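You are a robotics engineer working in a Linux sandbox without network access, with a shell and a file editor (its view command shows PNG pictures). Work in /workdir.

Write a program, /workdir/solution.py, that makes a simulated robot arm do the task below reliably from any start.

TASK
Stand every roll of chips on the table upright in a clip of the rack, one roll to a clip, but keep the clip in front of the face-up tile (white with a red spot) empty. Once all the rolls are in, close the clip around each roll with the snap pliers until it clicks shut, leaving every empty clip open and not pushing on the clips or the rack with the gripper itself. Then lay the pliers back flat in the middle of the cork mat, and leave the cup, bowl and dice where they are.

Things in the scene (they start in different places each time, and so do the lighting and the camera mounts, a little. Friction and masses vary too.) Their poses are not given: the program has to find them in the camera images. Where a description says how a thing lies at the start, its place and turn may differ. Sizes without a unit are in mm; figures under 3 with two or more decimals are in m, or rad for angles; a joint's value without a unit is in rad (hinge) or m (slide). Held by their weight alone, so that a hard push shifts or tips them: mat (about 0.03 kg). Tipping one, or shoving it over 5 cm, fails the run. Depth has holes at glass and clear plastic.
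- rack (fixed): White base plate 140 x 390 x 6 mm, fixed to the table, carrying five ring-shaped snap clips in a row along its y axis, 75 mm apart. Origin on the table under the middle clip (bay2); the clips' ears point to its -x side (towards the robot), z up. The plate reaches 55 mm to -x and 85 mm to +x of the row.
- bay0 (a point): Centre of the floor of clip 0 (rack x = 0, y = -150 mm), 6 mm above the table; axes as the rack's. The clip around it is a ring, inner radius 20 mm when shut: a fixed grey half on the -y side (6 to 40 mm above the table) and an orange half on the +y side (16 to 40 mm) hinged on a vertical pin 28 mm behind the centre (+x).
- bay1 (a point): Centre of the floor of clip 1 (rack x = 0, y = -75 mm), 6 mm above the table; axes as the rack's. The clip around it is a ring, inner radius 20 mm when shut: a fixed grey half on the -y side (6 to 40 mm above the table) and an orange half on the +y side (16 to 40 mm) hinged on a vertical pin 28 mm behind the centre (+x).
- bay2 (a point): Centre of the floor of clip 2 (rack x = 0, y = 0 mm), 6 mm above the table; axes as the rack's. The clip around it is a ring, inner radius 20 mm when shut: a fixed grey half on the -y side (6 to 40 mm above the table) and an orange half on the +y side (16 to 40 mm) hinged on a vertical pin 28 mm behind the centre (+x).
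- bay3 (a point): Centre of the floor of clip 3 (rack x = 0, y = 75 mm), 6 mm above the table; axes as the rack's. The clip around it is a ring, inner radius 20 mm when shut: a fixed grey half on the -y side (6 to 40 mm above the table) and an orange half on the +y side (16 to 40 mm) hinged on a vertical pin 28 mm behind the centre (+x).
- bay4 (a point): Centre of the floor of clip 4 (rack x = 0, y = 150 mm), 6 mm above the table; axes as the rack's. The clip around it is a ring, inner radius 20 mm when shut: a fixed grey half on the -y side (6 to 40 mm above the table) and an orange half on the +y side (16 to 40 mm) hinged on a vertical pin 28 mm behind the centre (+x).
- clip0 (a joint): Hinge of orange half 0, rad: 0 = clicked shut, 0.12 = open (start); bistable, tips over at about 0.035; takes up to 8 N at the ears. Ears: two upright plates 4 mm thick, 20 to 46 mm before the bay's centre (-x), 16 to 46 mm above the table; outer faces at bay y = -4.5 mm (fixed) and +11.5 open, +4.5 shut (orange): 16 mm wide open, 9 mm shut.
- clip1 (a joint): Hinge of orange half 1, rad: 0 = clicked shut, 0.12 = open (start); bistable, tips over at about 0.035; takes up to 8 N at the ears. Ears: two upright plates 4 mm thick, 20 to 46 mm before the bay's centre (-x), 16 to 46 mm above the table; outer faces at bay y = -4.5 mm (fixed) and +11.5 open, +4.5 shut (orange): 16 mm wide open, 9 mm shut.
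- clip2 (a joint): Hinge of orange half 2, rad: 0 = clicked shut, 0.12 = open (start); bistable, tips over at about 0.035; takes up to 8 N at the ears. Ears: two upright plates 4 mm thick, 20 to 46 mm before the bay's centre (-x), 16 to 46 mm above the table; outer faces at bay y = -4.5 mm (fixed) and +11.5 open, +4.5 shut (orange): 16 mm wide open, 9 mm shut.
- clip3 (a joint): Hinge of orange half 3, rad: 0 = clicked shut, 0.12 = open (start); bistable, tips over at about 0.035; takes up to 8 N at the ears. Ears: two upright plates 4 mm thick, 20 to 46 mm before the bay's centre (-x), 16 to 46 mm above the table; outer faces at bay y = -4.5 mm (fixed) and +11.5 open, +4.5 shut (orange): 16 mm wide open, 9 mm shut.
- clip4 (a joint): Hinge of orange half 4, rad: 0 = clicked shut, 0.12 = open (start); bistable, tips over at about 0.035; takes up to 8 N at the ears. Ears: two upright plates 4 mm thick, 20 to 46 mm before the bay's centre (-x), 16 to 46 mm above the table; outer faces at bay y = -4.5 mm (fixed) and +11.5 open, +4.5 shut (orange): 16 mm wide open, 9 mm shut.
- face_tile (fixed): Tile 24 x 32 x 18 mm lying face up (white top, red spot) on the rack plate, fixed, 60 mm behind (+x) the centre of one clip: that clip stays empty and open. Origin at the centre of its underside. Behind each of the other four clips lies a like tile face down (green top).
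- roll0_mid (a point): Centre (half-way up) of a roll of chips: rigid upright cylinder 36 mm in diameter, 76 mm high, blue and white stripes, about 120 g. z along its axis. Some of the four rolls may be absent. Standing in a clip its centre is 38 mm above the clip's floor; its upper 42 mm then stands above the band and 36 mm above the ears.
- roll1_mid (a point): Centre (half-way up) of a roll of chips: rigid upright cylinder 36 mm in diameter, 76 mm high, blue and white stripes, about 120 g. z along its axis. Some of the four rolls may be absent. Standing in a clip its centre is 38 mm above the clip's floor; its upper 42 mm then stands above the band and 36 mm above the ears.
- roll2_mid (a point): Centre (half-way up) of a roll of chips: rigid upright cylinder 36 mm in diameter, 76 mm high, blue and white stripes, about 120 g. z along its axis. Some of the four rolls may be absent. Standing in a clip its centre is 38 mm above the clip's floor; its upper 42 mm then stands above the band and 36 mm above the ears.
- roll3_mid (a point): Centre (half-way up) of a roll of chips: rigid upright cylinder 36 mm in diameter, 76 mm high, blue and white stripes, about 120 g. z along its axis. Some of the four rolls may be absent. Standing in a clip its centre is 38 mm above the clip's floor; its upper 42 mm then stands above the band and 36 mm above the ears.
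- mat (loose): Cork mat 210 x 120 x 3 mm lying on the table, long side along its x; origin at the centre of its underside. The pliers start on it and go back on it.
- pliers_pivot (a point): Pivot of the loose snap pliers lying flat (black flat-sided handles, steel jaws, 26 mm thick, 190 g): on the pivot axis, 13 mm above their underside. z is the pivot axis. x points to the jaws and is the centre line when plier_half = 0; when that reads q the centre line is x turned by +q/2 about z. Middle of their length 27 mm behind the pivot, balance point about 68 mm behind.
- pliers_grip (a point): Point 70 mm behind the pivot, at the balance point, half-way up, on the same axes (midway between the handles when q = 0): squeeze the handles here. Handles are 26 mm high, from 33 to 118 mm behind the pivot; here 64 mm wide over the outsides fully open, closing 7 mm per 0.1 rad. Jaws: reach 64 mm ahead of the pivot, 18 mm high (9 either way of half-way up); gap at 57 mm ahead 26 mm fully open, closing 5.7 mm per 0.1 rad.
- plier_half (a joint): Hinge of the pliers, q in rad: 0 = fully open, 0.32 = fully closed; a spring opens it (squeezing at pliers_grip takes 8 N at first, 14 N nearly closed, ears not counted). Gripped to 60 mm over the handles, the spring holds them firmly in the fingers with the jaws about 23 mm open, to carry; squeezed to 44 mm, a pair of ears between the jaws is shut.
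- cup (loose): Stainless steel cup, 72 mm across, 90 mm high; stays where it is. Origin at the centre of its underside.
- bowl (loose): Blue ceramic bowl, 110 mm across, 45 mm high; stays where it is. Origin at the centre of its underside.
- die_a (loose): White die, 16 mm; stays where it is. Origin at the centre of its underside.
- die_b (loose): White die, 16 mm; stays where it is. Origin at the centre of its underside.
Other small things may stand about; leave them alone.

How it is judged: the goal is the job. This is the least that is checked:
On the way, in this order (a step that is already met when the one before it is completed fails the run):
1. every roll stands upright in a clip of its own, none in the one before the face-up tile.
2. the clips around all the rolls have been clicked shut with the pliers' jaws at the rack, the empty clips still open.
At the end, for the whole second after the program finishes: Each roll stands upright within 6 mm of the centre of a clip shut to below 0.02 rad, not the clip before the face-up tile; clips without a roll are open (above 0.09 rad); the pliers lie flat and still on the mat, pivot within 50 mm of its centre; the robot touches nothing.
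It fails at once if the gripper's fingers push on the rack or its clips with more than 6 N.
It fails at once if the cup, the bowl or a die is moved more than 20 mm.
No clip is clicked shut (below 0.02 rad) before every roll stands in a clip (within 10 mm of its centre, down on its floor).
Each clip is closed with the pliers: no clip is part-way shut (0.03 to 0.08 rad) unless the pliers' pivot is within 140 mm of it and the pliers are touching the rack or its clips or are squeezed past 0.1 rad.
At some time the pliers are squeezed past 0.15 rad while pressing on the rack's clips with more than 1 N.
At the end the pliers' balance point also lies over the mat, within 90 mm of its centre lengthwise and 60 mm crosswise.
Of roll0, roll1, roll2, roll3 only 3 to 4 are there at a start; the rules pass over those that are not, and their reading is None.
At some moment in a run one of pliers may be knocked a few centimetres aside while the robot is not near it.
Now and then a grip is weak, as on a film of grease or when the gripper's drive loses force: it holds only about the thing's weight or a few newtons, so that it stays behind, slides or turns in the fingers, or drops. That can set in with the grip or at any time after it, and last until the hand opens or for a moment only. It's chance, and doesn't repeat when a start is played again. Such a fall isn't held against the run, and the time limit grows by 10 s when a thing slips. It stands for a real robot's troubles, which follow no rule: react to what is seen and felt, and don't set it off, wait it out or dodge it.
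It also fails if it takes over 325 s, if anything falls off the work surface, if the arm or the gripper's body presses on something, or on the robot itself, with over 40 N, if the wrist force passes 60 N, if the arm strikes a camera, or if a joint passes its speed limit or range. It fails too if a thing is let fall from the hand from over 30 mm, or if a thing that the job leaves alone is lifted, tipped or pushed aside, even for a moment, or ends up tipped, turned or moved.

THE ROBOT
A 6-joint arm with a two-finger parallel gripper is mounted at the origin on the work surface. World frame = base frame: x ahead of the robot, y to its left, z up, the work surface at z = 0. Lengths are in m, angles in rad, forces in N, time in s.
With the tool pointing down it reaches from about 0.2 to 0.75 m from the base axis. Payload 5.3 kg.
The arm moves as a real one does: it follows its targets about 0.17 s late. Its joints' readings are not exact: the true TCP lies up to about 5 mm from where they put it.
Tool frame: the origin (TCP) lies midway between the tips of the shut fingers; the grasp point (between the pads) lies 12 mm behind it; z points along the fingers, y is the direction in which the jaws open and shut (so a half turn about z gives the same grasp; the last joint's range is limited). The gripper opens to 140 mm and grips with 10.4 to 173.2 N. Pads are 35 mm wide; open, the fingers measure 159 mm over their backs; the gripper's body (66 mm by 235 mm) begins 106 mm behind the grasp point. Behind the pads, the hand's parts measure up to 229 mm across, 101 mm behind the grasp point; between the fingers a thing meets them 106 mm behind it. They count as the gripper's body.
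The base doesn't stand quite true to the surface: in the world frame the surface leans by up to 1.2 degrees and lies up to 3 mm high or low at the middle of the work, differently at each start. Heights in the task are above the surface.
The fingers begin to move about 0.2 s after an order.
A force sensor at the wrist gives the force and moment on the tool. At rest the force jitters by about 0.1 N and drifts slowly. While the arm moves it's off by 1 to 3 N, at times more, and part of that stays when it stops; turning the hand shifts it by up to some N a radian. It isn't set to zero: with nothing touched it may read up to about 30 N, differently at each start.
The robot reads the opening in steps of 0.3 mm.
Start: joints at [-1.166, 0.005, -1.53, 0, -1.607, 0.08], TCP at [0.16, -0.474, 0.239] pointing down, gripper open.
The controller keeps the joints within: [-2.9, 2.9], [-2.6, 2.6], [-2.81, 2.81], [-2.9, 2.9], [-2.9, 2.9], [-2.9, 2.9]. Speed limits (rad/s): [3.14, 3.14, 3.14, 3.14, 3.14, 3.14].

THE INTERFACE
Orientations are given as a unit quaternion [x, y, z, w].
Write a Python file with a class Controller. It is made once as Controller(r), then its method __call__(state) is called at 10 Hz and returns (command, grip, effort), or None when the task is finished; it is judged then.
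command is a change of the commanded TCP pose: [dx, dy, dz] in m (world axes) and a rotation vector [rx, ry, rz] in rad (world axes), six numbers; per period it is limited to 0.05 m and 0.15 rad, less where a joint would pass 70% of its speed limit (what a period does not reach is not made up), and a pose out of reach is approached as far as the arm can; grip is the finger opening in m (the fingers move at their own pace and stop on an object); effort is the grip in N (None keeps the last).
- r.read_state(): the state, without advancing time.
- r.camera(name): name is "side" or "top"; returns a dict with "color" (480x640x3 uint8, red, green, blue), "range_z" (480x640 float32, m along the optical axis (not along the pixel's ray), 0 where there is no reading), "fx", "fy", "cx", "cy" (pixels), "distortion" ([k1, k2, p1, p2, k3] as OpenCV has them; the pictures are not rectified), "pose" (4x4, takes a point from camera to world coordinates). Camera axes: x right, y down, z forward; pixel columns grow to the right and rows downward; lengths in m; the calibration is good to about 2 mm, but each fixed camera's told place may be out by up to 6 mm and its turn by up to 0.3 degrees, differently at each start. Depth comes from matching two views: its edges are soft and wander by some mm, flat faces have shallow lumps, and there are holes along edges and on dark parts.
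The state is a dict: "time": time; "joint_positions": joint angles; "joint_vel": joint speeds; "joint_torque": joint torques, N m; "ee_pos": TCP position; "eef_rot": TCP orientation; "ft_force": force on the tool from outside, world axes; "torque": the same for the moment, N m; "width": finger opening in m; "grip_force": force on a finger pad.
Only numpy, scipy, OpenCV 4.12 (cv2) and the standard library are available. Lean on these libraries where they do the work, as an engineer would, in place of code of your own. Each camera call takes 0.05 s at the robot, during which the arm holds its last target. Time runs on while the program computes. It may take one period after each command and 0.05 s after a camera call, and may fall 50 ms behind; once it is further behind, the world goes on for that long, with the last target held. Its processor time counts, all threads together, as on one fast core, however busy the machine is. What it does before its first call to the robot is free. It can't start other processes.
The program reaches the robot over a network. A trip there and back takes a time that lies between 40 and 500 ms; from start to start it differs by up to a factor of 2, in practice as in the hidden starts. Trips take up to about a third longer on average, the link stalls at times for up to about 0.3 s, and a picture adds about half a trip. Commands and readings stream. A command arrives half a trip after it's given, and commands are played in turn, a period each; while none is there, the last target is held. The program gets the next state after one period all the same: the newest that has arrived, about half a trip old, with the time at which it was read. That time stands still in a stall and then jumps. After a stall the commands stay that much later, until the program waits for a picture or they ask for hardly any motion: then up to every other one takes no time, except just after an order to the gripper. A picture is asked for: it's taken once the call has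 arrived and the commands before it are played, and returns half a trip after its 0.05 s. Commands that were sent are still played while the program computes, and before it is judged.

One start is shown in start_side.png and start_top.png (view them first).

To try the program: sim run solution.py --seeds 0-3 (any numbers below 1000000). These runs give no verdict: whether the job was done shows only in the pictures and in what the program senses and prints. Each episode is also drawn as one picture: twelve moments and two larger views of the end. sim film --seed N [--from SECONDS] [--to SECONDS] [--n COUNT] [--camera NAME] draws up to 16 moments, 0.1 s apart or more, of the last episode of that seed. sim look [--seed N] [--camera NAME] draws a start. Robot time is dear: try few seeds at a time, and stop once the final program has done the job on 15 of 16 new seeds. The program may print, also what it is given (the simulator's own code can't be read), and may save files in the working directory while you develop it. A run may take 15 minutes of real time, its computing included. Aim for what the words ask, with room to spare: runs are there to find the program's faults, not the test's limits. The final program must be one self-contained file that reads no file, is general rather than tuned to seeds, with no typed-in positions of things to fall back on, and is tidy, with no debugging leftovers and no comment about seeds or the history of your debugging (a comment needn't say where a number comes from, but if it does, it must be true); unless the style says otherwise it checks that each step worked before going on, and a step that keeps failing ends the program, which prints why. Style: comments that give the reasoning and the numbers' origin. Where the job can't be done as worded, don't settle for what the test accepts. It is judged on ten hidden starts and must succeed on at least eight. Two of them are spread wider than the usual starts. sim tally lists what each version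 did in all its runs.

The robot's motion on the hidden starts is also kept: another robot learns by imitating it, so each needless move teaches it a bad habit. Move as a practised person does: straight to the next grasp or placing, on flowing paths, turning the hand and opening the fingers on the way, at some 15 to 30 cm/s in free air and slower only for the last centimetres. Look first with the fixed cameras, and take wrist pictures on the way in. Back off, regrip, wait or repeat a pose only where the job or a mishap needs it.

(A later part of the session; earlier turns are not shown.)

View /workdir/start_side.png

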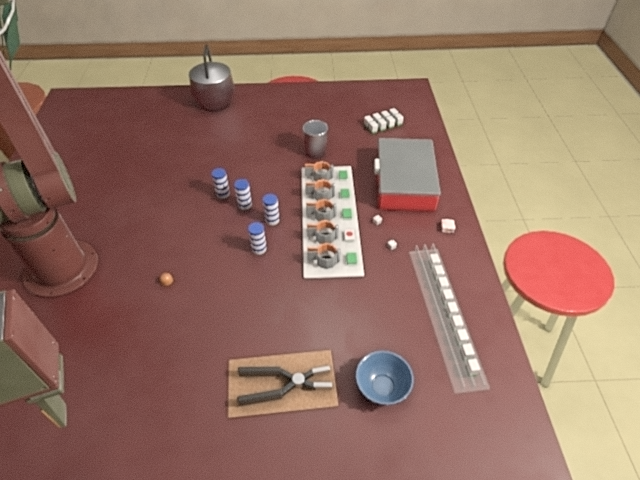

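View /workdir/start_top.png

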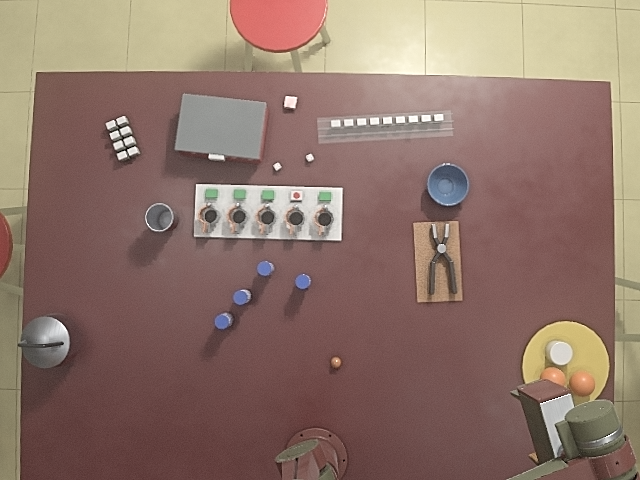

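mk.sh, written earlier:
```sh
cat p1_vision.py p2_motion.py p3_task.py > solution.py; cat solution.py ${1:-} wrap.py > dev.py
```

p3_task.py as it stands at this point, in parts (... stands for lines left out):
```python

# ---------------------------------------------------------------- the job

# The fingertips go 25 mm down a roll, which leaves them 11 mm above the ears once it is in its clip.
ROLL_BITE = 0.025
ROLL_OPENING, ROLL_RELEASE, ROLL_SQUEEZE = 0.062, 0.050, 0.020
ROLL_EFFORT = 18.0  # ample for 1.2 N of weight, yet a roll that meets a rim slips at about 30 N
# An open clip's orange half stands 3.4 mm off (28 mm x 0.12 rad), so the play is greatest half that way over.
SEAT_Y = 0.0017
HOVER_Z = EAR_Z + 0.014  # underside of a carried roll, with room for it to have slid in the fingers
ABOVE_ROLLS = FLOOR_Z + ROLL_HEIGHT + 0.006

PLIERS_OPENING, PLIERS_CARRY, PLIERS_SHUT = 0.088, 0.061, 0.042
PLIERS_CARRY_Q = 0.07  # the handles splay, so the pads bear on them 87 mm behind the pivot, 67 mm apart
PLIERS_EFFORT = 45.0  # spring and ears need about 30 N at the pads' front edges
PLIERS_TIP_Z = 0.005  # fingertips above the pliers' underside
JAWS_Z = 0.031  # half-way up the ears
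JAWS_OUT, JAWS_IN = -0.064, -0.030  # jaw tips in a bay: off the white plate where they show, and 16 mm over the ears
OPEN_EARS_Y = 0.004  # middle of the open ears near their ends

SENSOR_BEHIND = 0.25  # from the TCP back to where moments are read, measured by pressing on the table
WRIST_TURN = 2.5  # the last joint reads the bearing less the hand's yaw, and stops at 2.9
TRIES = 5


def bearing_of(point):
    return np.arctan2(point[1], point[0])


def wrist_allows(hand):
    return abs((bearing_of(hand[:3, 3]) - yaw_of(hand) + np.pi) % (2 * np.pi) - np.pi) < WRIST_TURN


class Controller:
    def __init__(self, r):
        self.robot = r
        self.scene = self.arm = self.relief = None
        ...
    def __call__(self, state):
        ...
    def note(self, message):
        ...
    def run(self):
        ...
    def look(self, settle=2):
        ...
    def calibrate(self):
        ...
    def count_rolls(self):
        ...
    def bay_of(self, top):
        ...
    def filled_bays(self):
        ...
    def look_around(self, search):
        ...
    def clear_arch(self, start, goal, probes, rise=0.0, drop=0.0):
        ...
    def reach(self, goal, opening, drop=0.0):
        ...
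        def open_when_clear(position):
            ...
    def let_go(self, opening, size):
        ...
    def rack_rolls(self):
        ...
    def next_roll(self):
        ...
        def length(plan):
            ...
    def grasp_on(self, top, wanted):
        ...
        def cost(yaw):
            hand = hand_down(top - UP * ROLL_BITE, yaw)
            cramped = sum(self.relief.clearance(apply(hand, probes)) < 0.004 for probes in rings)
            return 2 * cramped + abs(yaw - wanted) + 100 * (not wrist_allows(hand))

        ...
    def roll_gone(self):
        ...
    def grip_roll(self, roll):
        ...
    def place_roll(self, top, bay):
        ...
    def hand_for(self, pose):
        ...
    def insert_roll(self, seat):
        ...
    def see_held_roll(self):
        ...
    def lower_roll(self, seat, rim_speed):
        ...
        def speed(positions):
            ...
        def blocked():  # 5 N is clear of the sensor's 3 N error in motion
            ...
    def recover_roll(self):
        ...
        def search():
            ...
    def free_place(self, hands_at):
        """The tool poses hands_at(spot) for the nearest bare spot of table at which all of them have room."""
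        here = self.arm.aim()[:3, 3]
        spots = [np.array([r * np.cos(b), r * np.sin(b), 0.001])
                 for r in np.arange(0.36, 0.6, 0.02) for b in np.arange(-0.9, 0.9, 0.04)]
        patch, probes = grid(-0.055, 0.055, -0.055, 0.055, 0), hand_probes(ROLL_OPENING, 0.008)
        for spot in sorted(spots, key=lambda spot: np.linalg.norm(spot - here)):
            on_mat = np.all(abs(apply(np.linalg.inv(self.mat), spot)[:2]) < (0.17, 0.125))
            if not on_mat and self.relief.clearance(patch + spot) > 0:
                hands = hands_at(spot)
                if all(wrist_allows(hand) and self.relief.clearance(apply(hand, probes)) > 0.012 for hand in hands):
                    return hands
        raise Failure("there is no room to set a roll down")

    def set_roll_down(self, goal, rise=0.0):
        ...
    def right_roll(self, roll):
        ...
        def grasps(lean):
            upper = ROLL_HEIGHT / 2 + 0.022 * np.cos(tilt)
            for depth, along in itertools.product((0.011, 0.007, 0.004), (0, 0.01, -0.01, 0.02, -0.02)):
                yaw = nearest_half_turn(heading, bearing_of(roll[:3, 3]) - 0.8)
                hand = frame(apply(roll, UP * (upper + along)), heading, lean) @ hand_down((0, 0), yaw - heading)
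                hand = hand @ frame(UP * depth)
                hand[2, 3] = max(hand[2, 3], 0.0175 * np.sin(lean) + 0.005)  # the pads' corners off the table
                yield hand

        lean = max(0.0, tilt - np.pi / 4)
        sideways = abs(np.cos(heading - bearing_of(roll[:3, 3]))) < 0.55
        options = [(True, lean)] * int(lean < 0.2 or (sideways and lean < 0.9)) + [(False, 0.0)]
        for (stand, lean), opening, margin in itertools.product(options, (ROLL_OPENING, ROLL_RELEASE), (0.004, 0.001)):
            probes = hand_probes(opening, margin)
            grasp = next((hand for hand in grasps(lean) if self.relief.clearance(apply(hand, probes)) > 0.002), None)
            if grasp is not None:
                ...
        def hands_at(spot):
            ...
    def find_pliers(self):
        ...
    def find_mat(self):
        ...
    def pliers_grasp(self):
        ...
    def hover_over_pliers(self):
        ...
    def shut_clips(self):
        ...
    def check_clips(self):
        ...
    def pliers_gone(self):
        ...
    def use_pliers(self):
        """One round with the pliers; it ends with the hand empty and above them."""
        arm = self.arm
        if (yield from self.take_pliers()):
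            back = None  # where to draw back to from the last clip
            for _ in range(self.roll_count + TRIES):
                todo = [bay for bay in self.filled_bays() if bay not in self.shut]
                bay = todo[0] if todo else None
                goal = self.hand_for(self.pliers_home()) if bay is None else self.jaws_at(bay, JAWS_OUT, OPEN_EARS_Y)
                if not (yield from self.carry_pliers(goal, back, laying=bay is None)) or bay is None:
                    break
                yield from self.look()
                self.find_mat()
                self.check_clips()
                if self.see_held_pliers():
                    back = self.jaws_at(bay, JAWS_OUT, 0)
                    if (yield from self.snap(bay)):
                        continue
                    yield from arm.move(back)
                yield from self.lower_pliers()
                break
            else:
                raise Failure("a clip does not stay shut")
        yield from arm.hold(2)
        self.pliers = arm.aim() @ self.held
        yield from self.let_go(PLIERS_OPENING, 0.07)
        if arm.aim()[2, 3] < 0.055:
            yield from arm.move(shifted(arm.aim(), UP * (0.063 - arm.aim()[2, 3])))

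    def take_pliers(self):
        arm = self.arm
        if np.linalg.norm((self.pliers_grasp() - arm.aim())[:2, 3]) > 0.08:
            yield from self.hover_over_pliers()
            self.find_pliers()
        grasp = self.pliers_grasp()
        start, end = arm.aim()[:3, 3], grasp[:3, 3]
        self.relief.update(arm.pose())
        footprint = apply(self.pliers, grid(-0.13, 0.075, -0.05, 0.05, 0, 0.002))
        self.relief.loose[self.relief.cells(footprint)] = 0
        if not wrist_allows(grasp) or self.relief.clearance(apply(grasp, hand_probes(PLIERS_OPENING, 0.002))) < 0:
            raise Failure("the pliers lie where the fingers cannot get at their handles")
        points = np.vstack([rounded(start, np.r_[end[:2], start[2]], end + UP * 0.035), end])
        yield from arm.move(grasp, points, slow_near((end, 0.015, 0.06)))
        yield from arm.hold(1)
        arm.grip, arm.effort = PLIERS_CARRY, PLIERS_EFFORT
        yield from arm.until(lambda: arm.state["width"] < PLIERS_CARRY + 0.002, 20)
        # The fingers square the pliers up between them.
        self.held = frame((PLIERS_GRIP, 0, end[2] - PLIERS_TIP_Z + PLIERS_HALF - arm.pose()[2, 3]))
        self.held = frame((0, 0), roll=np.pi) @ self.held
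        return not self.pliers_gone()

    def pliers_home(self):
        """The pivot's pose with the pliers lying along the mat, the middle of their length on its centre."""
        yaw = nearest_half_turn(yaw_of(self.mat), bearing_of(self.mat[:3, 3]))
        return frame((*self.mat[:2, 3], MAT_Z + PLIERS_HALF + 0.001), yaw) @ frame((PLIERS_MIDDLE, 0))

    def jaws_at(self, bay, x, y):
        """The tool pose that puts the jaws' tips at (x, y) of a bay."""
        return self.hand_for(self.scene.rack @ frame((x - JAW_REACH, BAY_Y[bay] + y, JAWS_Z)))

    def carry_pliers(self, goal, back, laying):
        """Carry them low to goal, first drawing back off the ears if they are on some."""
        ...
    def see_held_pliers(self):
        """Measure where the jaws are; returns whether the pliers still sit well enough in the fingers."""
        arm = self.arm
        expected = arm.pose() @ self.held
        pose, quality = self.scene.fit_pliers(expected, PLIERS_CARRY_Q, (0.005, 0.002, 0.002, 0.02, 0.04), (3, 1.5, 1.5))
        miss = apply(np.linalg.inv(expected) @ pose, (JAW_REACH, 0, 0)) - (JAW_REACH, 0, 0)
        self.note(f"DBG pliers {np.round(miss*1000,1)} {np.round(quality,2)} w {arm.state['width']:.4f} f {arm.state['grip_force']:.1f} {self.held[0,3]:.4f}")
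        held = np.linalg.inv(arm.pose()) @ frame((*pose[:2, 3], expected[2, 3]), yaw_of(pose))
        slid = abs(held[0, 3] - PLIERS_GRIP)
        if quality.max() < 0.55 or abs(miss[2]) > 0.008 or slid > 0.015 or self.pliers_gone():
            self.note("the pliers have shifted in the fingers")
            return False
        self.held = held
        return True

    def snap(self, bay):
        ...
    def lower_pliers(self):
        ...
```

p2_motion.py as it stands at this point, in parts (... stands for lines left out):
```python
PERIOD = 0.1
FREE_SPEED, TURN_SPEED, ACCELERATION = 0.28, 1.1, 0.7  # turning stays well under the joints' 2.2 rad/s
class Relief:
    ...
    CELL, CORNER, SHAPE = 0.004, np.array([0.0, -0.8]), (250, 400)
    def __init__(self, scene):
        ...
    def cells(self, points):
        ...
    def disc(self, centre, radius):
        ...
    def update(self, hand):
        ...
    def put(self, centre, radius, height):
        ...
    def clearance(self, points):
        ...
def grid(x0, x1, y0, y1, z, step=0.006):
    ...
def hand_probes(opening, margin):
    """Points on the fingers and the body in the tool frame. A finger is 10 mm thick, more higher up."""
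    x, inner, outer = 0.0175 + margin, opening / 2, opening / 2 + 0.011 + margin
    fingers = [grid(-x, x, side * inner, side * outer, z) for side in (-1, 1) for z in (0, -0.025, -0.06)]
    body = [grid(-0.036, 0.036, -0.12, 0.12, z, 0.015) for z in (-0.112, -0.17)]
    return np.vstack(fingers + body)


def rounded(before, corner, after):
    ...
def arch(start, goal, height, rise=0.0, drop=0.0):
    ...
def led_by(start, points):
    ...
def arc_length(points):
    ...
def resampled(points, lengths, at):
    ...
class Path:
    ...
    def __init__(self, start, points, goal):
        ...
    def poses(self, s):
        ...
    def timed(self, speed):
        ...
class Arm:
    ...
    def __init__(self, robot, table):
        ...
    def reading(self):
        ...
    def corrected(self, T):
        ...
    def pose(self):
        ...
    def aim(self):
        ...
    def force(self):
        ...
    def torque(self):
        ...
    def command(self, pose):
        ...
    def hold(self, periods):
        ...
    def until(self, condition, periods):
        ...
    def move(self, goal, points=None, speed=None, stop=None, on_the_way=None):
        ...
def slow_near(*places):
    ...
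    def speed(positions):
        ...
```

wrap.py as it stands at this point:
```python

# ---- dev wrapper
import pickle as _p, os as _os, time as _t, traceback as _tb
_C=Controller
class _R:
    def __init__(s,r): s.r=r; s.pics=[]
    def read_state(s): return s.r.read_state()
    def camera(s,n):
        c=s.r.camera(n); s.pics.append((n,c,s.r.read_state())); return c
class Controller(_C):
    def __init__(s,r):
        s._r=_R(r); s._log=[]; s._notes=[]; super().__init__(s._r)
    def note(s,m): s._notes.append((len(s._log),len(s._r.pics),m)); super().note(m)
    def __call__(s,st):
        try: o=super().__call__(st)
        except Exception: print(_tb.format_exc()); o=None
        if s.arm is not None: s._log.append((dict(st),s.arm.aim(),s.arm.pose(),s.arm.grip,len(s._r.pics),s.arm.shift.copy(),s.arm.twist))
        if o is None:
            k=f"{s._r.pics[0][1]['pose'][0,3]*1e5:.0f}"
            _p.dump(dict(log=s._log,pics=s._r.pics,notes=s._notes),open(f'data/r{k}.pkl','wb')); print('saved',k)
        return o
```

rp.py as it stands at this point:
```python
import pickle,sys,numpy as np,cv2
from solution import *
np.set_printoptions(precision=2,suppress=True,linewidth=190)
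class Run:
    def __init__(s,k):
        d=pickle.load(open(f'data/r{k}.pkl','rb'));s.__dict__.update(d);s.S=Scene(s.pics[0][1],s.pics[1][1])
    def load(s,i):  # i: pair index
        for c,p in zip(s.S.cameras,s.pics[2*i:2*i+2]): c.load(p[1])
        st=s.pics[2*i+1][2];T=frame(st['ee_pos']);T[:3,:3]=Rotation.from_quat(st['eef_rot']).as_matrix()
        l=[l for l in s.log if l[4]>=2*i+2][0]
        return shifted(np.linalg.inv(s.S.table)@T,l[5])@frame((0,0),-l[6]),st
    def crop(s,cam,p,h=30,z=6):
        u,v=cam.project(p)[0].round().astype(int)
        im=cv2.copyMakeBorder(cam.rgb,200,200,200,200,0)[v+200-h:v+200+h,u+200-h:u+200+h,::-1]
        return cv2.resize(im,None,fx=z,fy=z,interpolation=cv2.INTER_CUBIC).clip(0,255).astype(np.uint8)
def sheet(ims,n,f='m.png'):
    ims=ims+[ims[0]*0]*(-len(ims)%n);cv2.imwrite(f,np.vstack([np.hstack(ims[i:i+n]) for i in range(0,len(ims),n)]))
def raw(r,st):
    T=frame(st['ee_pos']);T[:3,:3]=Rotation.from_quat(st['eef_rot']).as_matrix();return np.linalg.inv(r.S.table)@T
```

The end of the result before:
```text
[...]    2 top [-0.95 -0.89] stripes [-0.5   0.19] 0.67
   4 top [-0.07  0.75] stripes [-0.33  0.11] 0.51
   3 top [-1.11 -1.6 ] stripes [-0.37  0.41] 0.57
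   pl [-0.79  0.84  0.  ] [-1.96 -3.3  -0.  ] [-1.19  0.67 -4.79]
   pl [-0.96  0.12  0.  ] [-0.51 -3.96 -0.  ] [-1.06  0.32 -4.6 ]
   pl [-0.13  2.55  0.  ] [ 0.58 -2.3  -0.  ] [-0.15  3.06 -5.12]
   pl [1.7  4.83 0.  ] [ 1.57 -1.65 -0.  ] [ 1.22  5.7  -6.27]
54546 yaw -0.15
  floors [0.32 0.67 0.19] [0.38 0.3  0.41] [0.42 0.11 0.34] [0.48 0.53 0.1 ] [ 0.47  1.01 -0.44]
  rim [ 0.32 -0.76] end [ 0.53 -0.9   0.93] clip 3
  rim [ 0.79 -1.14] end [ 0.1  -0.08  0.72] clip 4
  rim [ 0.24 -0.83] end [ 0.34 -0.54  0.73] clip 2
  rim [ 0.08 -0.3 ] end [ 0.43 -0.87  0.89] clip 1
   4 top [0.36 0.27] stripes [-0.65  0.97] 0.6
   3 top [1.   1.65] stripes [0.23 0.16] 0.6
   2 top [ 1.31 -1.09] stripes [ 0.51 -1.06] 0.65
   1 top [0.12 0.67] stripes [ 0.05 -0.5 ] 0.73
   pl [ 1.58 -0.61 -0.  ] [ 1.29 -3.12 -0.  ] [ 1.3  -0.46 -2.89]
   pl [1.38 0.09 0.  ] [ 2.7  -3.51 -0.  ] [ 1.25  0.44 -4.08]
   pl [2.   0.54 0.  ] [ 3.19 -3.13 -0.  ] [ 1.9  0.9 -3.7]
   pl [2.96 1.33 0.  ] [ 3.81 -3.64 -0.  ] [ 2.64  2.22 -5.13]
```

```bash
cd /workdir; python3 - <<'E'
s=open('p3_task.py').read()
s=s.replace('''PLIERS_OPENING, PLIERS_CARRY, PLIERS_SHUT = 0.088, 0.061, 0.042
PLIERS_CARRY_Q = 0.07  # the handles splay, so the pads bear on them 87 mm behind the pivot, 67 mm apart
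''','''# The handles splay, so the pads' rear edges bear on them where they are 67 mm wide. Held to 63 mm the
# spring already presses with over 7 N, and the jaws' tips are 25 mm apart for ears 18 mm wide at their ends.
PLIERS_OPENING, PLIERS_CARRY, PLIERS_SHUT = 0.088, 0.063, 0.042
PLIERS_CARRY_Q = 0.045
''')
s=s.replace('''# An open clip's orange half stands 3.4 mm off (28 mm x 0.12 rad), so the play is greatest half that way over.
SEAT_Y = 0.0017''','''# An open clip's orange half stands 3.4 mm off (28 mm x 0.12 rad), so the play is greatest half that way
# over; the other 0.6 mm is what the arm was measured to lag sideways on its way down.
SEAT_Y = 0.0023''')
a=s.index("        miss = apply(np.linalg.inv(expected)");b=s.index("            self.note(\"the pliers have shifted")
s=s[:a]+'''        # A little droop is made up for by height alone, so the hand stays upright.
        tips = apply(pose, (JAW_REACH, 0, 0))
        held = np.linalg.inv(arm.pose()) @ frame(tips, yaw_of(pose)) @ frame((-JAW_REACH, 0))
        slid = abs(held - PLIERS_HELD)[:3, 3]
        self.note(f"DBG pliers {np.round((held-self.held)[:3,3]*1000,1)} {np.round((held-PLIERS_HELD)[:3,3]*1000,1)} {np.round(quality,2)} w {arm.state['width']:.4f} f {arm.state['grip_force']:.1f}")
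        if quality.max() < 0.55 or np.any(slid > (0.015, 0.012, 0.012)) or self.pliers_gone():
'''+s[b:]
a=s.index("        # The fingers square the pliers up");b=s.index("        return not self.pliers_gone()")
s=s[:a]+"        self.held = PLIERS_HELD  # the fingers square them up between them\n"+s[b:]
s=s.replace('''JAWS_Z = 0.031''','''PLIERS_HELD = frame((PLIERS_GRIP, 0, PLIERS_TIP_Z - PLIERS_HALF), roll=np.pi)  # the pivot in the tool frame
JAWS_Z = 0.031''')
s=s.replace("goal = self.hand_for(self.pliers_home()) if bay is None else self.jaws_at(bay, JAWS_OUT, OPEN_EARS_Y)","goal = self.hand_over_mat() if bay is None else self.jaws_at(bay, JAWS_OUT, OPEN_EARS_Y)")
a=s.index("    def pliers_home");b=s.index("    def jaws_at")
s=s[:a]+'''    def hand_over_mat(self):
        """The tool pose that lays the pliers along the mat, the middle of their length on its centre."""
        yaw = nearest_half_turn(yaw_of(self.mat), bearing_of(self.mat[:3, 3]))
        hand = self.hand_for(frame(self.mat[:2, 3], yaw) @ frame((PLIERS_MIDDLE, 0)))
        hand[2, 3] = MAT_Z + PLIERS_TIP_Z + 0.001
        return hand

'''+s[b:]
open('p3_task.py','w').write(s)
E
cat > hook_drop.py <<'E'

# dev only: open the fingers briefly at chosen moments
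_B=Controller
class Controller(_B):
    def __init__(s,r):
        super().__init__(r); s._n=0; s._was=False; s._open=0; s._done=set(); s._t=0
    def __call__(s,st):
        o=super().__call__(st)
        if o is None: return o
        c,g,e=o; a=s.arm.aim()[:3,3]; k=int(s.scene.top.K[0,0]*0+abs(s.scene.rack[1,3])*1e5)%4
        p=apply(np.linalg.inv(s.scene.rack),a)
        if g==ROLL_SQUEEZE and 'r' not in s._done and len(s.filled_bays())==1 and a[2]>.1 and p[0]>(-.085,-.05,-.035,-.02)[k] and abs(p[1])<.19:
            s._done.add('r'); s._open=5; print('HOOK drop roll',k,p)
        if g==PLIERS_CARRY and 'p' not in s._done:
            if (k%2==0 and a[2]>.025) or (k%2==1 and len(s.shut)==1 and np.linalg.norm(c[:3])>.012):
                s._t+=1
                if s._t==3: s._done.add('p'); s._open=6; print('HOOK drop pliers')
        if s._open>0: s._open-=1; g=g+.025
        return c,g,e
E
sh mk.sh hook_drop.py; sim run dev.py --seeds 7-10 | grep -v "DBG \(ears\|held\|squ\)"
```

```text
seed 7: stopped at 103.95 s: the program stopped with an error, or used up its computing time (103.95 s, 4.11 s of it while the program computed)
  peaks (forces smoothed over 0.04 s; joint_speed as a share of its limit): {'wrist_N': 9.51, 'joint_speed': 0.53}
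  printed:
    Traceback (most recent call last):
      File "/workdir/dev.py", line 1424, in __call__
        _p.dump(dict(log=s._log,pics=s._r.pics,notes=s._notes),open(f'data/r{k}.pkl','wb')); print('saved',k)
        ~~~~~~~^^^^^^^^^^^^^^^^^^^^^^^^^^^^^^^^^^^^^^^^^^^^^^^^^^^^^^^^^^^^^^^^^^^^^^^^^^^^
    OSError: [Errno 27] File too large
       0.8 s  4 rolls; clip 4 stays empty
       8.7 s  the roll has shifted in the fingers
      10.7 s  a roll stands in clip 1
    HOOK drop roll 3 [-0.00841627  0.07544088  0.11194086]
      15.5 s  the roll has shifted in the fingers
      15.5 s  the roll is set down to be gripped afresh
      24.7 s  a roll is tilted by 128 degrees
      24.7 s  DBG [0.54339812 0.23615555 0.06606506] 0.6306001752265489
      38.4 s  a roll is tilted by 90 degrees
      38.4 s  DBG [0.41976794 0.40840826 0.01556178] -0.8600971561305991
      55.4 s  a roll stands in clip 3
      62.6 s  a roll stands in clip 2
      69.4 s  a roll stands in clip 0
      73.2 s  DBG off middle 0.0276 set()
      77.6 s  DBG pliers [-0.1 -0.9  3.9] [-0.1 -0.9  3.9] [1.   0.72] w 0.0631 f 7.3
      79.9 s  clip 0 is squeezed shut
    HOOK drop pliers
      81.9 s  DBG pliers [0.2 2.7 1.8] [0.1 1.8 5.7] [0.29 0.28] w 0.0880 f 0.0
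      81.9 s  the pliers have shifted in the fingers
      83.7 s  DBG off middle 0.2763 {0}
      87.4 s  DBG pliers [1.7 1.5 3.6] [1.7 1.5 3.6] [1.   0.74] w 0.0631 f 7.2
      89.8 s  clip 1 is squeezed shut
      91.7 s  DBG pliers [ 1.   0.2 -1.6] [2.8 1.7 2. ] [0.99 0.86] w 0.0631 f 7.2
      94.2 s  clip 2 is squeezed shut
      96.2 s  DBG pliers [0.6 1.2 0.1] [3.4 2.9 2. ] [0.97 0.68] w 0.0631 f 7.2
      98.6 s  clip 3 is squeezed shut
     103.9 s  DBG off middle 0.0010 {0, 1, 2, 3}
    Done.
seed 8: stopped at 101.42 s: the program stopped with an error, or used up its computing time (101.42 s, 2.19 s of it while the program computed)
  peaks (forces smoothed over 0.04 s; joint_speed as a share of its limit): {'wrist_N': 49.09, 'joint_speed': 0.36}
  printed:
    Traceback (most recent call last):
      File "/workdir/dev.py", line 1424, in __call__
        _p.dump(dict(log=s._log,pics=s._r.pics,notes=s._notes),open(f'data/r{k}.pkl','wb')); print('saved',k)
        ~~~~~~~^^^^^^^^^^^^^^^^^^^^^^^^^^^^^^^^^^^^^^^^^^^^^^^^^^^^^^^^^^^^^^^^^^^^^^^^^^^^
    OSError: [Errno 27] File too large
       0.8 s  4 rolls; clip 0 stays empty
      10.7 s  a roll stands in clip 2
    HOOK drop roll 3 [-0.01549628  0.13716716  0.11189936]
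      15.6 s  the roll is not in the fingers
      23.3 s  a roll is tilted by 91 degrees
      23.3 s  DBG [0.62382815 0.37599901 0.01652993] 0.48877502731694905
      36.9 s  a roll is tilted by 90 degrees
      36.9 s  DBG [0.48248375 0.33531738 0.01604498] -1.066503205892338
      53.0 s  a roll stands in clip 4
      60.3 s  a roll stands in clip 3
      67.3 s  a roll stands in clip 1
      71.3 s  DBG off middle 0.0072 set()
      75.6 s  DBG pliers [4.7 1.1 1.6] [4.7 1.1 1.6] [0.99 0.86] w 0.0631 f 7.1
      77.7 s  clip 1 is squeezed shut
    HOOK drop pliers
      79.6 s  DBG pliers [-5.   1.   0.3] [-0.4  2.1  1.9] [0.24 0.26] w 0.0880 f 3.6
      79.6 s  the pliers have shifted in the fingers
      82.5 s  DBG off middle 0.4278 {1}
      85.6 s  DBG pliers [0.6 0.9 4.1] [0.6 0.9 4.1] [0.96 0.79] w 0.0631 f 7.4
      87.7 s  clip 2 is squeezed shut
      89.5 s  DBG pliers [ 1.4 -1.4 -0.9] [ 2.  -0.5  3.2] [0.78 0.88] w 0.0631 f 7.4
      91.9 s  clip 3 is squeezed shut
      93.8 s  DBG pliers [ 1.6  0.8 -1.7] [3.6 0.3 1.5] [0.92 0.72] w 0.0631 f 7.3
      96.0 s  clip 4 is squeezed shut
     101.3 s  DBG off middle 0.0062 {1, 2, 3, 4}
    Done.
seed 9: stopped at 86.62 s: the program stopped with an error, or used up its computing time (86.62 s, 2.36 s of it while the program computed)
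  peaks (forces smoothed over 0.04 s; joint_speed as a share of its limit): {'wrist_N': 17.59, 'joint_speed': 0.47}
  printed:
    Traceback (most recent call last):
      File "/workdir/dev.py", line 1424, in __call__
        _p.dump(dict(log=s._log,pics=s._r.pics,notes=s._notes),open(f'data/r{k}.pkl','wb')); print('saved',k)
        ~~~~~~~^^^^^^^^^^^^^^^^^^^^^^^^^^^^^^^^^^^^^^^^^^^^^^^^^^^^^^^^^^^^^^^^^^^^^^^^^^^^
    OSError: [Errno 27] File too large
       0.7 s  3 rolls; clip 3 stays empty
      10.1 s  a roll stands in clip 2
    HOOK drop roll 1 [-0.04358569  0.09619337  0.15663164]
      14.9 s  the roll is not in the fingers
      21.9 s  a roll is tilted by 90 degrees
      21.9 s  DBG [ 0.37840843 -0.01442536  0.01685836] 2.567016882077298
      35.6 s  a roll is tilted by 90 degrees
      35.6 s  DBG [ 0.36168838 -0.02986235  0.01729928] 1.5956097210757934
      52.8 s  a roll stands in clip 1
      59.8 s  a roll stands in clip 0
      63.5 s  DBG off middle 0.0232 set()
      67.2 s  DBG pliers [ 1.1  0.4 -1. ] [ 1.1  0.4 -1. ] [0.95 0.56] w 0.0631 f 7.1
      69.4 s  clip 0 is squeezed shut
    HOOK drop pliers
      71.2 s  DBG pliers [ 4.3 -0.9 -5. ] [ 5.4 -0.5 -6. ] [0.24 0.19] w 0.0880 f 0.2
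      71.2 s  the pliers have shifted in the fingers
      72.9 s  DBG off middle 0.1996 {0}
      76.1 s  DBG pliers [-0.6  1.  -1. ] [-0.6  1.  -1. ] [1.   0.54] w 0.0631 f 7.2
      78.3 s  clip 1 is squeezed shut
      80.1 s  DBG pliers [2.7 0.4 4.5] [2.1 1.3 3.5] [0.97 0.5 ] w 0.0631 f 7.2
      82.3 s  clip 2 is squeezed shut
      86.5 s  DBG off middle 0.0021 {0, 1, 2}
    Done.
seed 10: stopped at 34.38 s: the force at the wrist passed 60 N (34.38 s, 3.91 s of it while the program computed)
  peaks (forces smoothed over 0.04 s; joint_speed as a share of its limit): {'wrist_N': 60.51, 'joint_speed': 0.41}
  printed:
       0.8 s  3 rolls; clip 2 stays empty
      11.4 s  a roll stands in clip 3
    HOOK drop roll 3 [-0.01973489  0.16165629  0.1116606 ]
      16.6 s  the roll is not in the fingers
      29.4 s  a roll is tilted by 89 degrees
      29.4 s  DBG [0.62032556 0.27167644 0.01732365] 1.6173482045758025
seed 7 drawn, picture: /workdir/pics/film_24_7.png
seed 8 drawn, picture: /workdir/pics/film_24_8.png
seed 9 drawn, picture: /workdir/pics/film_24_9.png
seed 10 drawn, picture: /workdir/pics/film_24_10.png
4 run
```

```bash
cd /workdir; rm -f data/r46731.pkl data/r52859.pkl; ls -la data | head -30; df -h . | tail -1; sim film --seed 10 --from 15 --to 34.3 --n 16; sim film --seed 10 --from 30 --to 34.3 --n 12 --camera top;  sim film --seed 8 --from 23 --to 48 --n 16
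```

View /workdir/pics/film_24_10.png

```text
total 425108
drwxr-xr-x 2 agent agent     4096 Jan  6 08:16 .
drwxr-xr-x 4 agent agent     4096 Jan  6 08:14 ..
-rw-r--r-- 1 agent agent 47549458 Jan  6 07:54 exp1.pkl
-rw-r--r-- 1 agent agent 52107601 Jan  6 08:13 r47785.pkl
-rw-r--r-- 1 agent agent  4303894 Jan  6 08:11 r49120.pkl
-rw-r--r-- 1 agent agent 52098570 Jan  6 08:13 r49600.pkl
-rw-r--r-- 1 agent agent 43407184 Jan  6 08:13 r50550.pkl
-rw-r--r-- 1 agent agent 43402232 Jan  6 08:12 r51215.pkl
-rw-r--r-- 1 agent agent 67108864 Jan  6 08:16 r51755.pkl
-rw-r--r-- 1 agent agent 56466209 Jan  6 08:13 r54546.pkl
-rw-r--r-- 1 agent agent  8603981 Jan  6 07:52 s1.pkl
-rw-r--r-- 1 agent agent  8603981 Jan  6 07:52 s2.pkl
-rw-r--r-- 1 agent agent  8603981 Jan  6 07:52 s3.pkl
-rw-r--r-- 1 agent agent  8603981 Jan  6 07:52 s4.pkl
-rw-r--r-- 1 agent agent  8603981 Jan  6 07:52 s5.pkl
-rw-r--r-- 1 agent agent  8603981 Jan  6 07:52 s6.pkl
-rw-r--r-- 1 agent agent  8603981 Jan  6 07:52 s7.pkl
-rw-r--r-- 1 agent agent  8603981 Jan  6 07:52 s8.pkl
/dev/vda        252G  2.7G   79G   4% /
picture: /workdir/pics/part_0_10.png
picture: /workdir/pics/part_1_10.png
picture: /workdir/pics/part_2_8.png
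```

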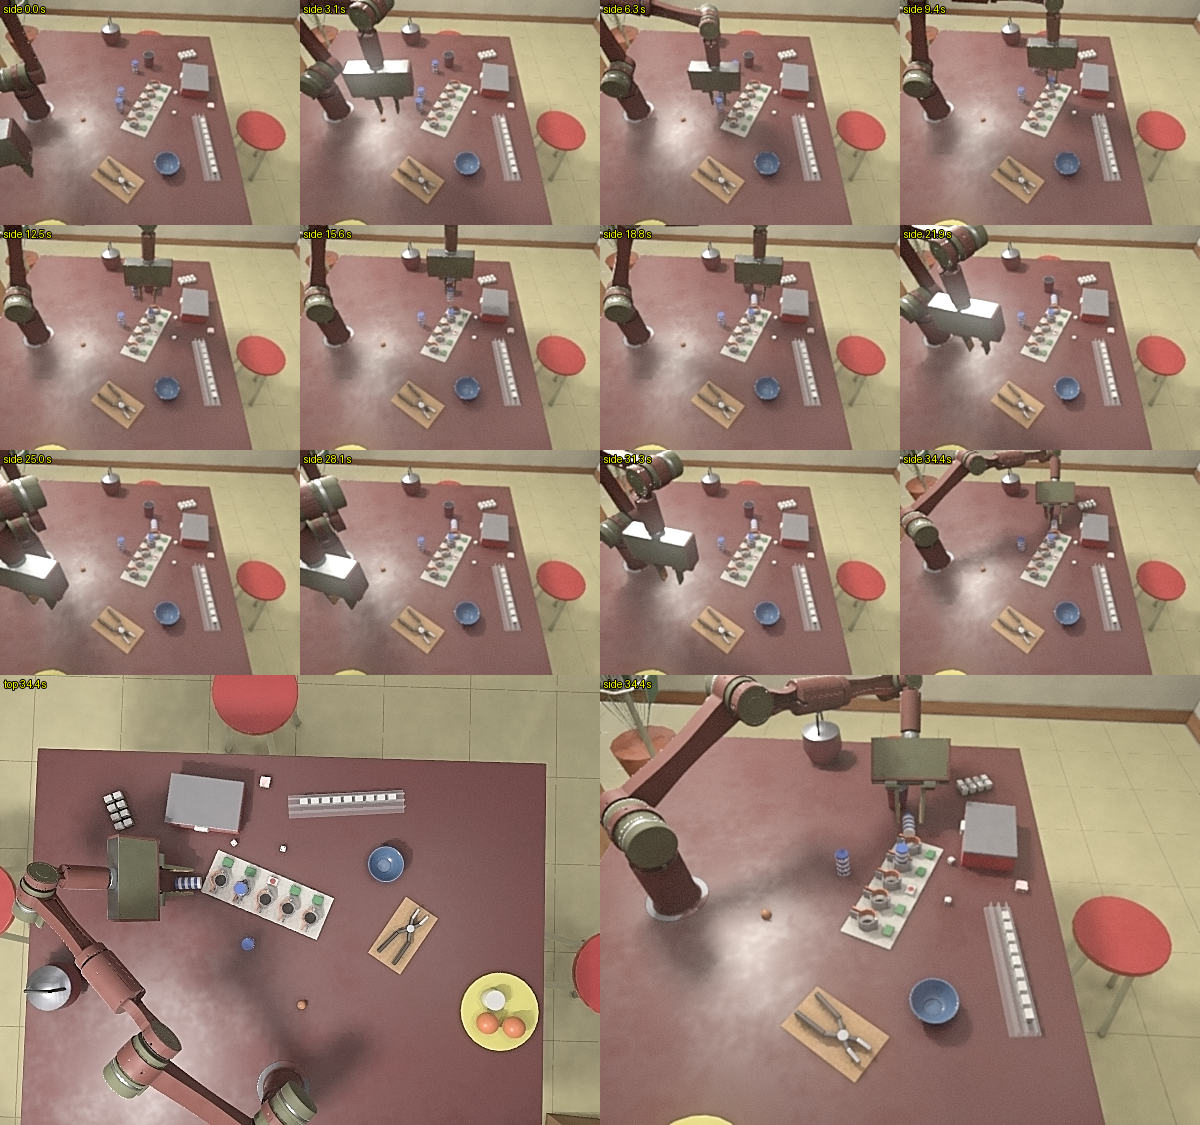

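View /workdir/pics/part_2_8.png

View /workdir/pics/film_24_7.png

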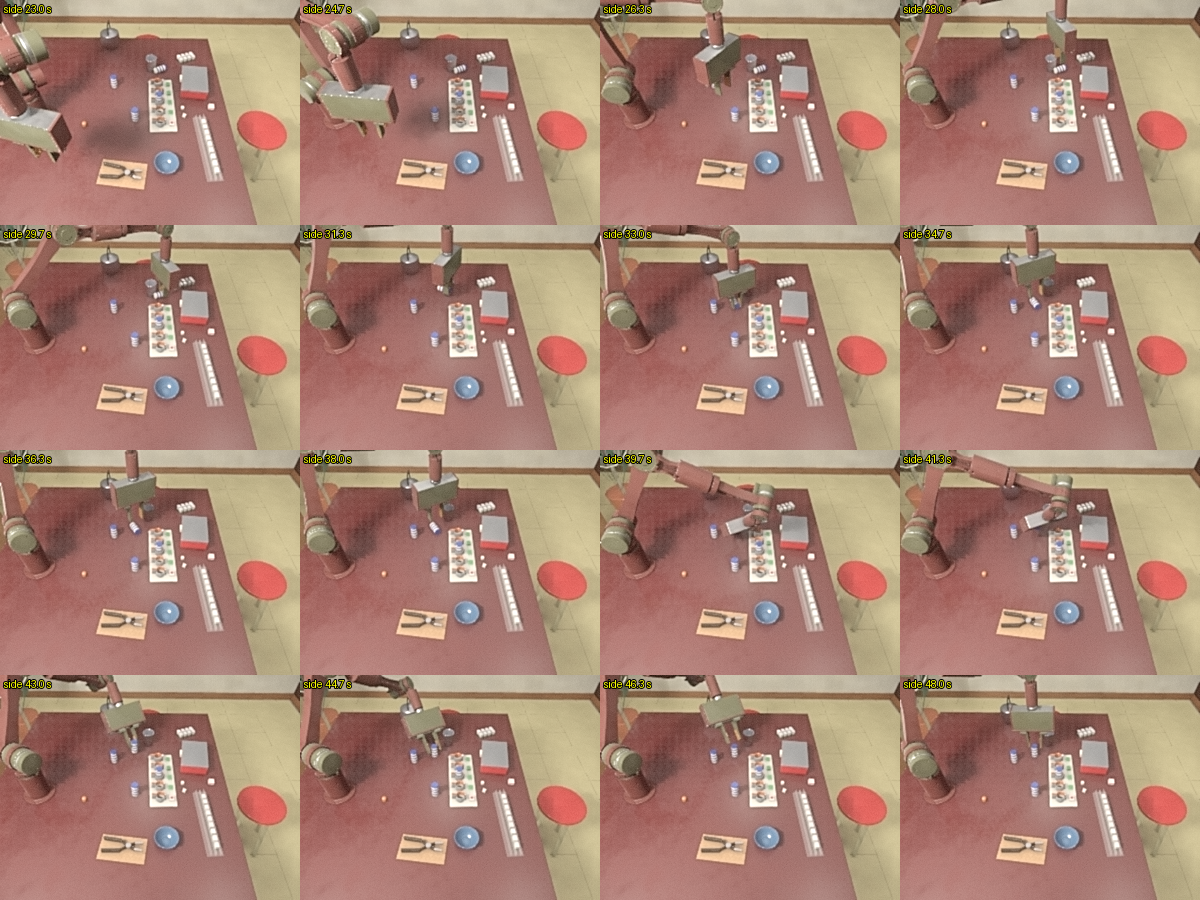

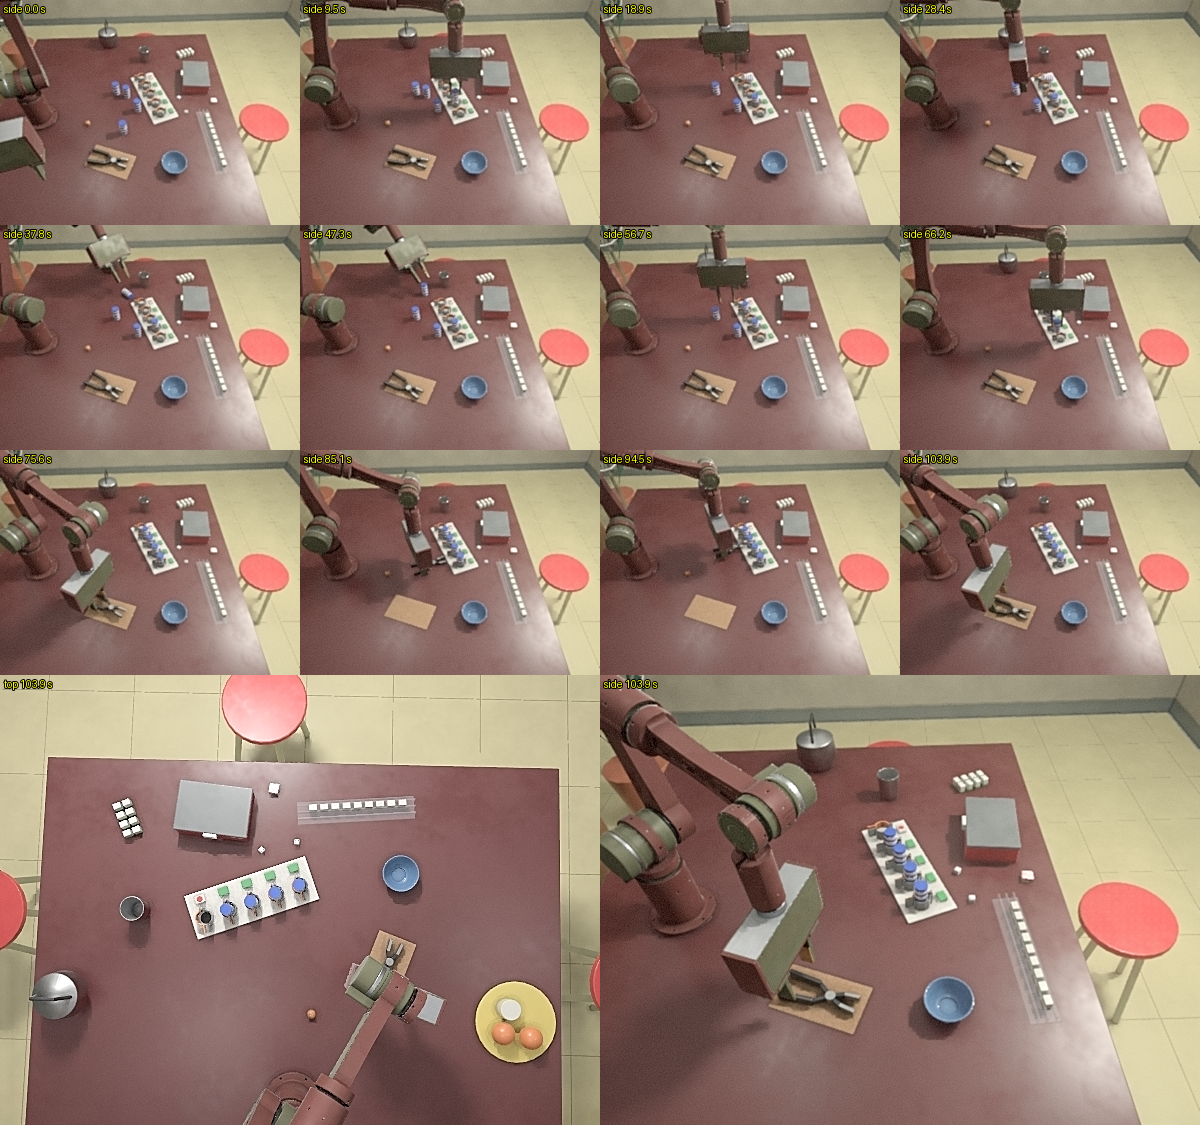

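```bash
cd /workdir; python3 - <<'E'
s=open('p2_motion.py').read()
s=s.replace('''    body = [grid(-0.036, 0.036, -0.12, 0.12, z, 0.015) for z in (-0.112, -0.17)]''','''    # The body is made 2 cm larger than it is, for depth shows a thin rim like the cup's that much too low.
    body = [grid(-0.053, 0.053, -0.13, 0.13, z, 0.012) for z in (-0.095, -0.17)]''')
open('p2_motion.py','w').write(s)
s=open('p3_task.py').read()
s=s.replace('''def wrist_allows(hand):
    return abs((bearing_of(hand[:3, 3]) - yaw_of(hand) + np.pi) % (2 * np.pi) - np.pi) < WRIST_TURN
''','''def arm_allows(hand):
    turn = (bearing_of(hand[:3, 3]) - yaw_of(hand) + np.pi) % (2 * np.pi) - np.pi
    return abs(turn) < WRIST_TURN and np.linalg.norm(apply(hand, WRIST) - SHOULDER) < ARM_REACH
''').replace("wrist_allows","arm_allows")
s=s.replace('''TRIES = 5''','''# From a fit to the joint readings: the shoulder, the wrist in the tool frame, and 95% of the arm between them.
SHOULDER, WRIST, ARM_REACH = (0, 0, 0.252), (0, 0, -0.429), 0.85
TRIES = 5''')
s=s.replace("grasp = next((hand for hand in grasps(lean) if self.relief.clearance(apply(hand, probes)) > 0.002), None)","grasp = next((hand for hand in grasps(lean)\n                          if arm_allows(hand) and self.relief.clearance(apply(hand, probes)) > 0.002), None)")
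s=s.replace("r * np.sin(b), 0.001])","r * np.sin(b), 0.002])")
open('p3_task.py','w').write(s)
E
cat > wrap.py <<'E'

# ---- dev wrapper
import pickle as _p, os as _os, traceback as _tb
_C=Controller
class _R:
    def __init__(s,r): s.r=r; s.pics=[]
    def read_state(s): return s.r.read_state()
    def camera(s,n):
        c=s.r.camera(n); s.pics.append((n,c,s.r.read_state())); return c
class Controller(_C):
    def __init__(s,r):
        s._r=_R(r); s._log=[]; s._notes=[]; s._F=[]; s._last=-9; super().__init__(s._r)
    def note(s,m): s._notes.append((len(s._log),len(s._r.pics),m)); super().note(m)
    def __call__(s,st):
        try: o=super().__call__(st)
        except Exception: print(_tb.format_exc()); o=None
        s._F.append(st['ft_force']); d=st['ft_force']-np.median(s._F[-40:],0)
        if np.linalg.norm(d)>14 and st['time']-s._last>.25:
            s._last=st['time']; print(f"   FORCE {st['time']:.1f}",d.round(0),s.arm.pose()[:3,3].round(3),s.arm.pose()[:3,2].round(2),round(st['width'],3))
        if s.arm is not None: s._log.append((dict(st),s.arm.aim(),s.arm.pose(),s.arm.grip,len(s._r.pics),s.arm.shift.copy(),s.arm.twist))
        if o is None:
            k=f"{s._r.pics[0][1]['pose'][0,3]*1e5:.0f}"
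            _p.dump(dict(log=s._log,n=len(s._r.pics),notes=s._notes),open(f'data/r{k}.pkl','wb'))
            for i in range(0,len(s._r.pics),20): _p.dump(s._r.pics[i:i+20],open(f'data/r{k}_{i}.pkl','wb'))
            print('saved',k)
        return o
E
sed -i "s/s.__dict__.update(d);s.S=/s.__dict__.update(d);s.pics=d['pics'] if 'pics' in d else sum([pickle.load(open(f'data\/r{k}_{i}.pkl','rb')) for i in range(0,d['n'],20)],[]);s.S=/" rp.py
sh mk.sh hook_drop.py; sim run dev.py --seeds 7,8,10 | grep -v "DBG \(ears\|squ\)"
```

```text
seed 7: stopped at 99.34 s: the force at the wrist passed 60 N (99.34 s, 6.58 s of it while the program computed)
  peaks (forces smoothed over 0.04 s; joint_speed as a share of its limit): {'wrist_N': 60.68, 'joint_speed': 0.53}
  printed:
       0.8 s  4 rolls; clip 4 stays empty
       8.6 s  DBG held [ 0.2 -0.3  0. ] [0.013 0.006] [0.95 0.95 0.75 0.73]
       8.6 s  DBG held [ 0.7 -0.1  0. ] [0.002 0.002] 0.95
      10.7 s  a roll stands in clip 1
    HOOK drop roll 3 [-0.00833829  0.07567097  0.11186979]
      15.7 s  DBG held [-0.6  1.   5.4] [-0.021 -0.014] [0.32 0.3  0.29 0.29]
      15.7 s  the roll has shifted in the fingers
      15.7 s  DBG held [-0.6  1.   5.4] [-0.021 -0.014] 0.32
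      15.7 s  the roll is set down to be gripped afresh
      24.7 s  a roll is tilted by 147 degrees
      24.7 s  DBG [0.55334706 0.23540331 0.06793836] 1.5395025438001564
      40.9 s  a roll is tilted by 128 degrees
      40.9 s  DBG [0.54486781 0.23517052 0.06529731] 0.6968126977841536
      55.1 s  a roll is tilted by 90 degrees
      55.1 s  DBG [0.38847499 0.41232357 0.01508554] -0.8227217585244481
      69.9 s  DBG held [ 1.6  0.2 -0.8] [-0.003 -0.002] [0.92 0.92 0.86 0.86]
      69.9 s  DBG held [ 1.5 -0.4 -0.4] [-0.     0.001] 0.94
      72.2 s  a roll stands in clip 3
      77.1 s  DBG held [ 0.7 -0.2 -0.3] [0.008 0.007] [0.98 0.98 0.92 0.92]
      77.1 s  DBG held [ 1.1 -0.2 -0.2] [0.001 0.004] 0.98
      79.2 s  a roll stands in clip 2
      83.7 s  DBG held [0.6 0.2 0.2] [ 0.002 -0.003] [0.92 0.92 0.73 0.73]
      83.7 s  DBG held [0.7 0.2 0.1] [ 0.001 -0.001] 0.92
      86.0 s  a roll stands in clip 0
      89.7 s  DBG off middle 0.0276 set()
      94.2 s  DBG pliers [-1.3 -0.2  3.1] [-1.3 -0.2  3.1] [0.99 0.77] w 0.0631 f 7.3
      96.6 s  clip 0 is squeezed shut
    HOOK drop pliers
      98.7 s  DBG pliers [-0.2  1.   1. ] [-1.5  0.8  4.1] [0.35 0.26] w 0.0880 f 2.8
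      98.7 s  the pliers have shifted in the fingers
       FORCE 99.2 [-1. -8. 25.] [0.427 0.003 0.026] [ 0.  0. -1.] 0.071
seed 8: stopped at 79.37 s: the force at the wrist passed 60 N (79.37 s, 2.16 s of it while the program computed)
  peaks (forces smoothed over 0.04 s; joint_speed as a share of its limit): {'wrist_N': 61.51, 'joint_speed': 0.37}
  printed:
       0.8 s  4 rolls; clip 0 stays empty
       8.5 s  DBG held [ 3.2 -0.6 -2.6] [0.002 0.012] [0.95 0.95 0.97 0.87]
       8.5 s  DBG held [ 3.1 -1.4 -1.1] [0.001 0.004] 0.95
      10.7 s  a roll stands in clip 2
    HOOK drop roll 3 [-0.01547922  0.1373668   0.11186652]
      15.6 s  the roll is not in the fingers
      23.2 s  a roll is tilted by 90 degrees
      23.2 s  DBG [0.67539095 0.44912113 0.01572294] -0.8657037143097035
      35.5 s  a roll is tilted by 90 degrees
      35.5 s  DBG [0.46857177 0.35122217 0.01605244] -0.9980807702245783
      49.6 s  DBG held [ 3.9 -1.3 -2.5] [-0.005  0.019] [0.98 0.98 0.98 0.9 ]
      49.6 s  DBG held [ 3.5 -1.5 -1.4] [0.001 0.003] 0.98
      51.8 s  a roll stands in clip 4
      57.2 s  DBG held [ 3.2 -0.7 -2.8] [0.001 0.012] [0.97 0.97 0.97 0.89]
      57.2 s  DBG held [ 3.1 -1.5 -1.4] [0.    0.003] 0.97
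       FORCE 59.1 [-3.  1. 14.] [0.643 0.182 0.064] [ 0.  0. -1.] 0.036
      59.4 s  a roll stands in clip 3
      64.2 s  DBG held [ 2.  -0.3 -1.3] [-0.005  0.007] [0.94 0.94 0.84 0.83]
      64.2 s  DBG held [ 1.8 -0.7 -0.5] [-0.001  0.003] 0.94
      66.4 s  a roll stands in clip 1
      70.4 s  DBG off middle 0.0078 set()
      74.8 s  DBG pliers [4.1 1.1 1.8] [4.1 1.1 1.8] [1.   0.88] w 0.0631 f 7.2
      76.9 s  clip 1 is squeezed shut
    HOOK drop pliers
      78.7 s  DBG pliers [ 1.4 -1.  -0.3] [5.5 0.1 1.5] [0.25 0.22] w 0.0880 f 2.9
      78.7 s  the pliers have shifted in the fingers
       FORCE 79.1 [-2. -6. 23.] [0.447 0.099 0.025] [ 0. -0. -1.] 0.085
seed 10: ran (61.68 s, 2.83 s of it while the program computed)
  peaks (forces smoothed over 0.04 s; joint_speed as a share of its limit): {'wrist_N': 28.43, 'joint_speed': 0.44}
  printed:
       0.8 s  3 rolls; clip 2 stays empty
       9.1 s  DBG held [ 0.3  0.1 -1.1] [0.009 0.001] [0.95 0.95 0.84 0.83]
       9.1 s  DBG held [ 0.5 -0.5 -0.5] [0.004 0.002] 0.95
      11.4 s  a roll stands in clip 3
    HOOK drop roll 3 [-0.01968856  0.16155071  0.11171829]
      16.5 s  the roll is not in the fingers
      25.2 s  a roll is tilted by 89 degrees
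      25.2 s  DBG [0.61956353 0.27201861 0.01727644] 1.617410881644527
       FORCE 30.4 [ 1. -3. 19.] [0.62  0.282 0.024] [ 0.03 -0.7  -0.71] 0.062
       FORCE 30.7 [-2. -5. 28.] [0.62  0.282 0.024] [ 0.03 -0.7  -0.71] 0.036
       FORCE 31.0 [-2. -5. 28.] [0.62  0.282 0.024] [ 0.03 -0.7  -0.71] 0.036
       FORCE 31.3 [-2. -5. 28.] [0.62  0.282 0.024] [ 0.03 -0.7  -0.71] 0.036
      40.3 s  the roll is not in the fingers
      46.9 s  DBG held [-0.2  1.  -1.5] [ 0.014 -0.014] [1.  1.  0.9 0.9]
      46.9 s  DBG held [ 0.4 -0.5 -0.7] [ 0.002 -0.001] 1.00
      49.2 s  a roll stands in clip 4
      54.3 s  DBG held [-0.6  0.6 -0.5] [ 0.007 -0.008] [0.9  0.9  0.71 0.7 ]
      54.3 s  DBG held [-0.2 -0.1 -0.2] [ 0.001 -0.001] 0.89
      56.7 s  a roll stands in clip 1
      60.1 s  DBG off middle 0.0129 set()
    Giving up: the pliers lie where the fingers cannot get at their handles.
    saved 54432
seed 7 drawn, picture: /workdir/pics/film_27_7.png
seed 8 drawn, picture: /workdir/pics/film_27_8.png
seed 10 drawn, picture: /workdir/pics/film_27_10.png
3 run
```

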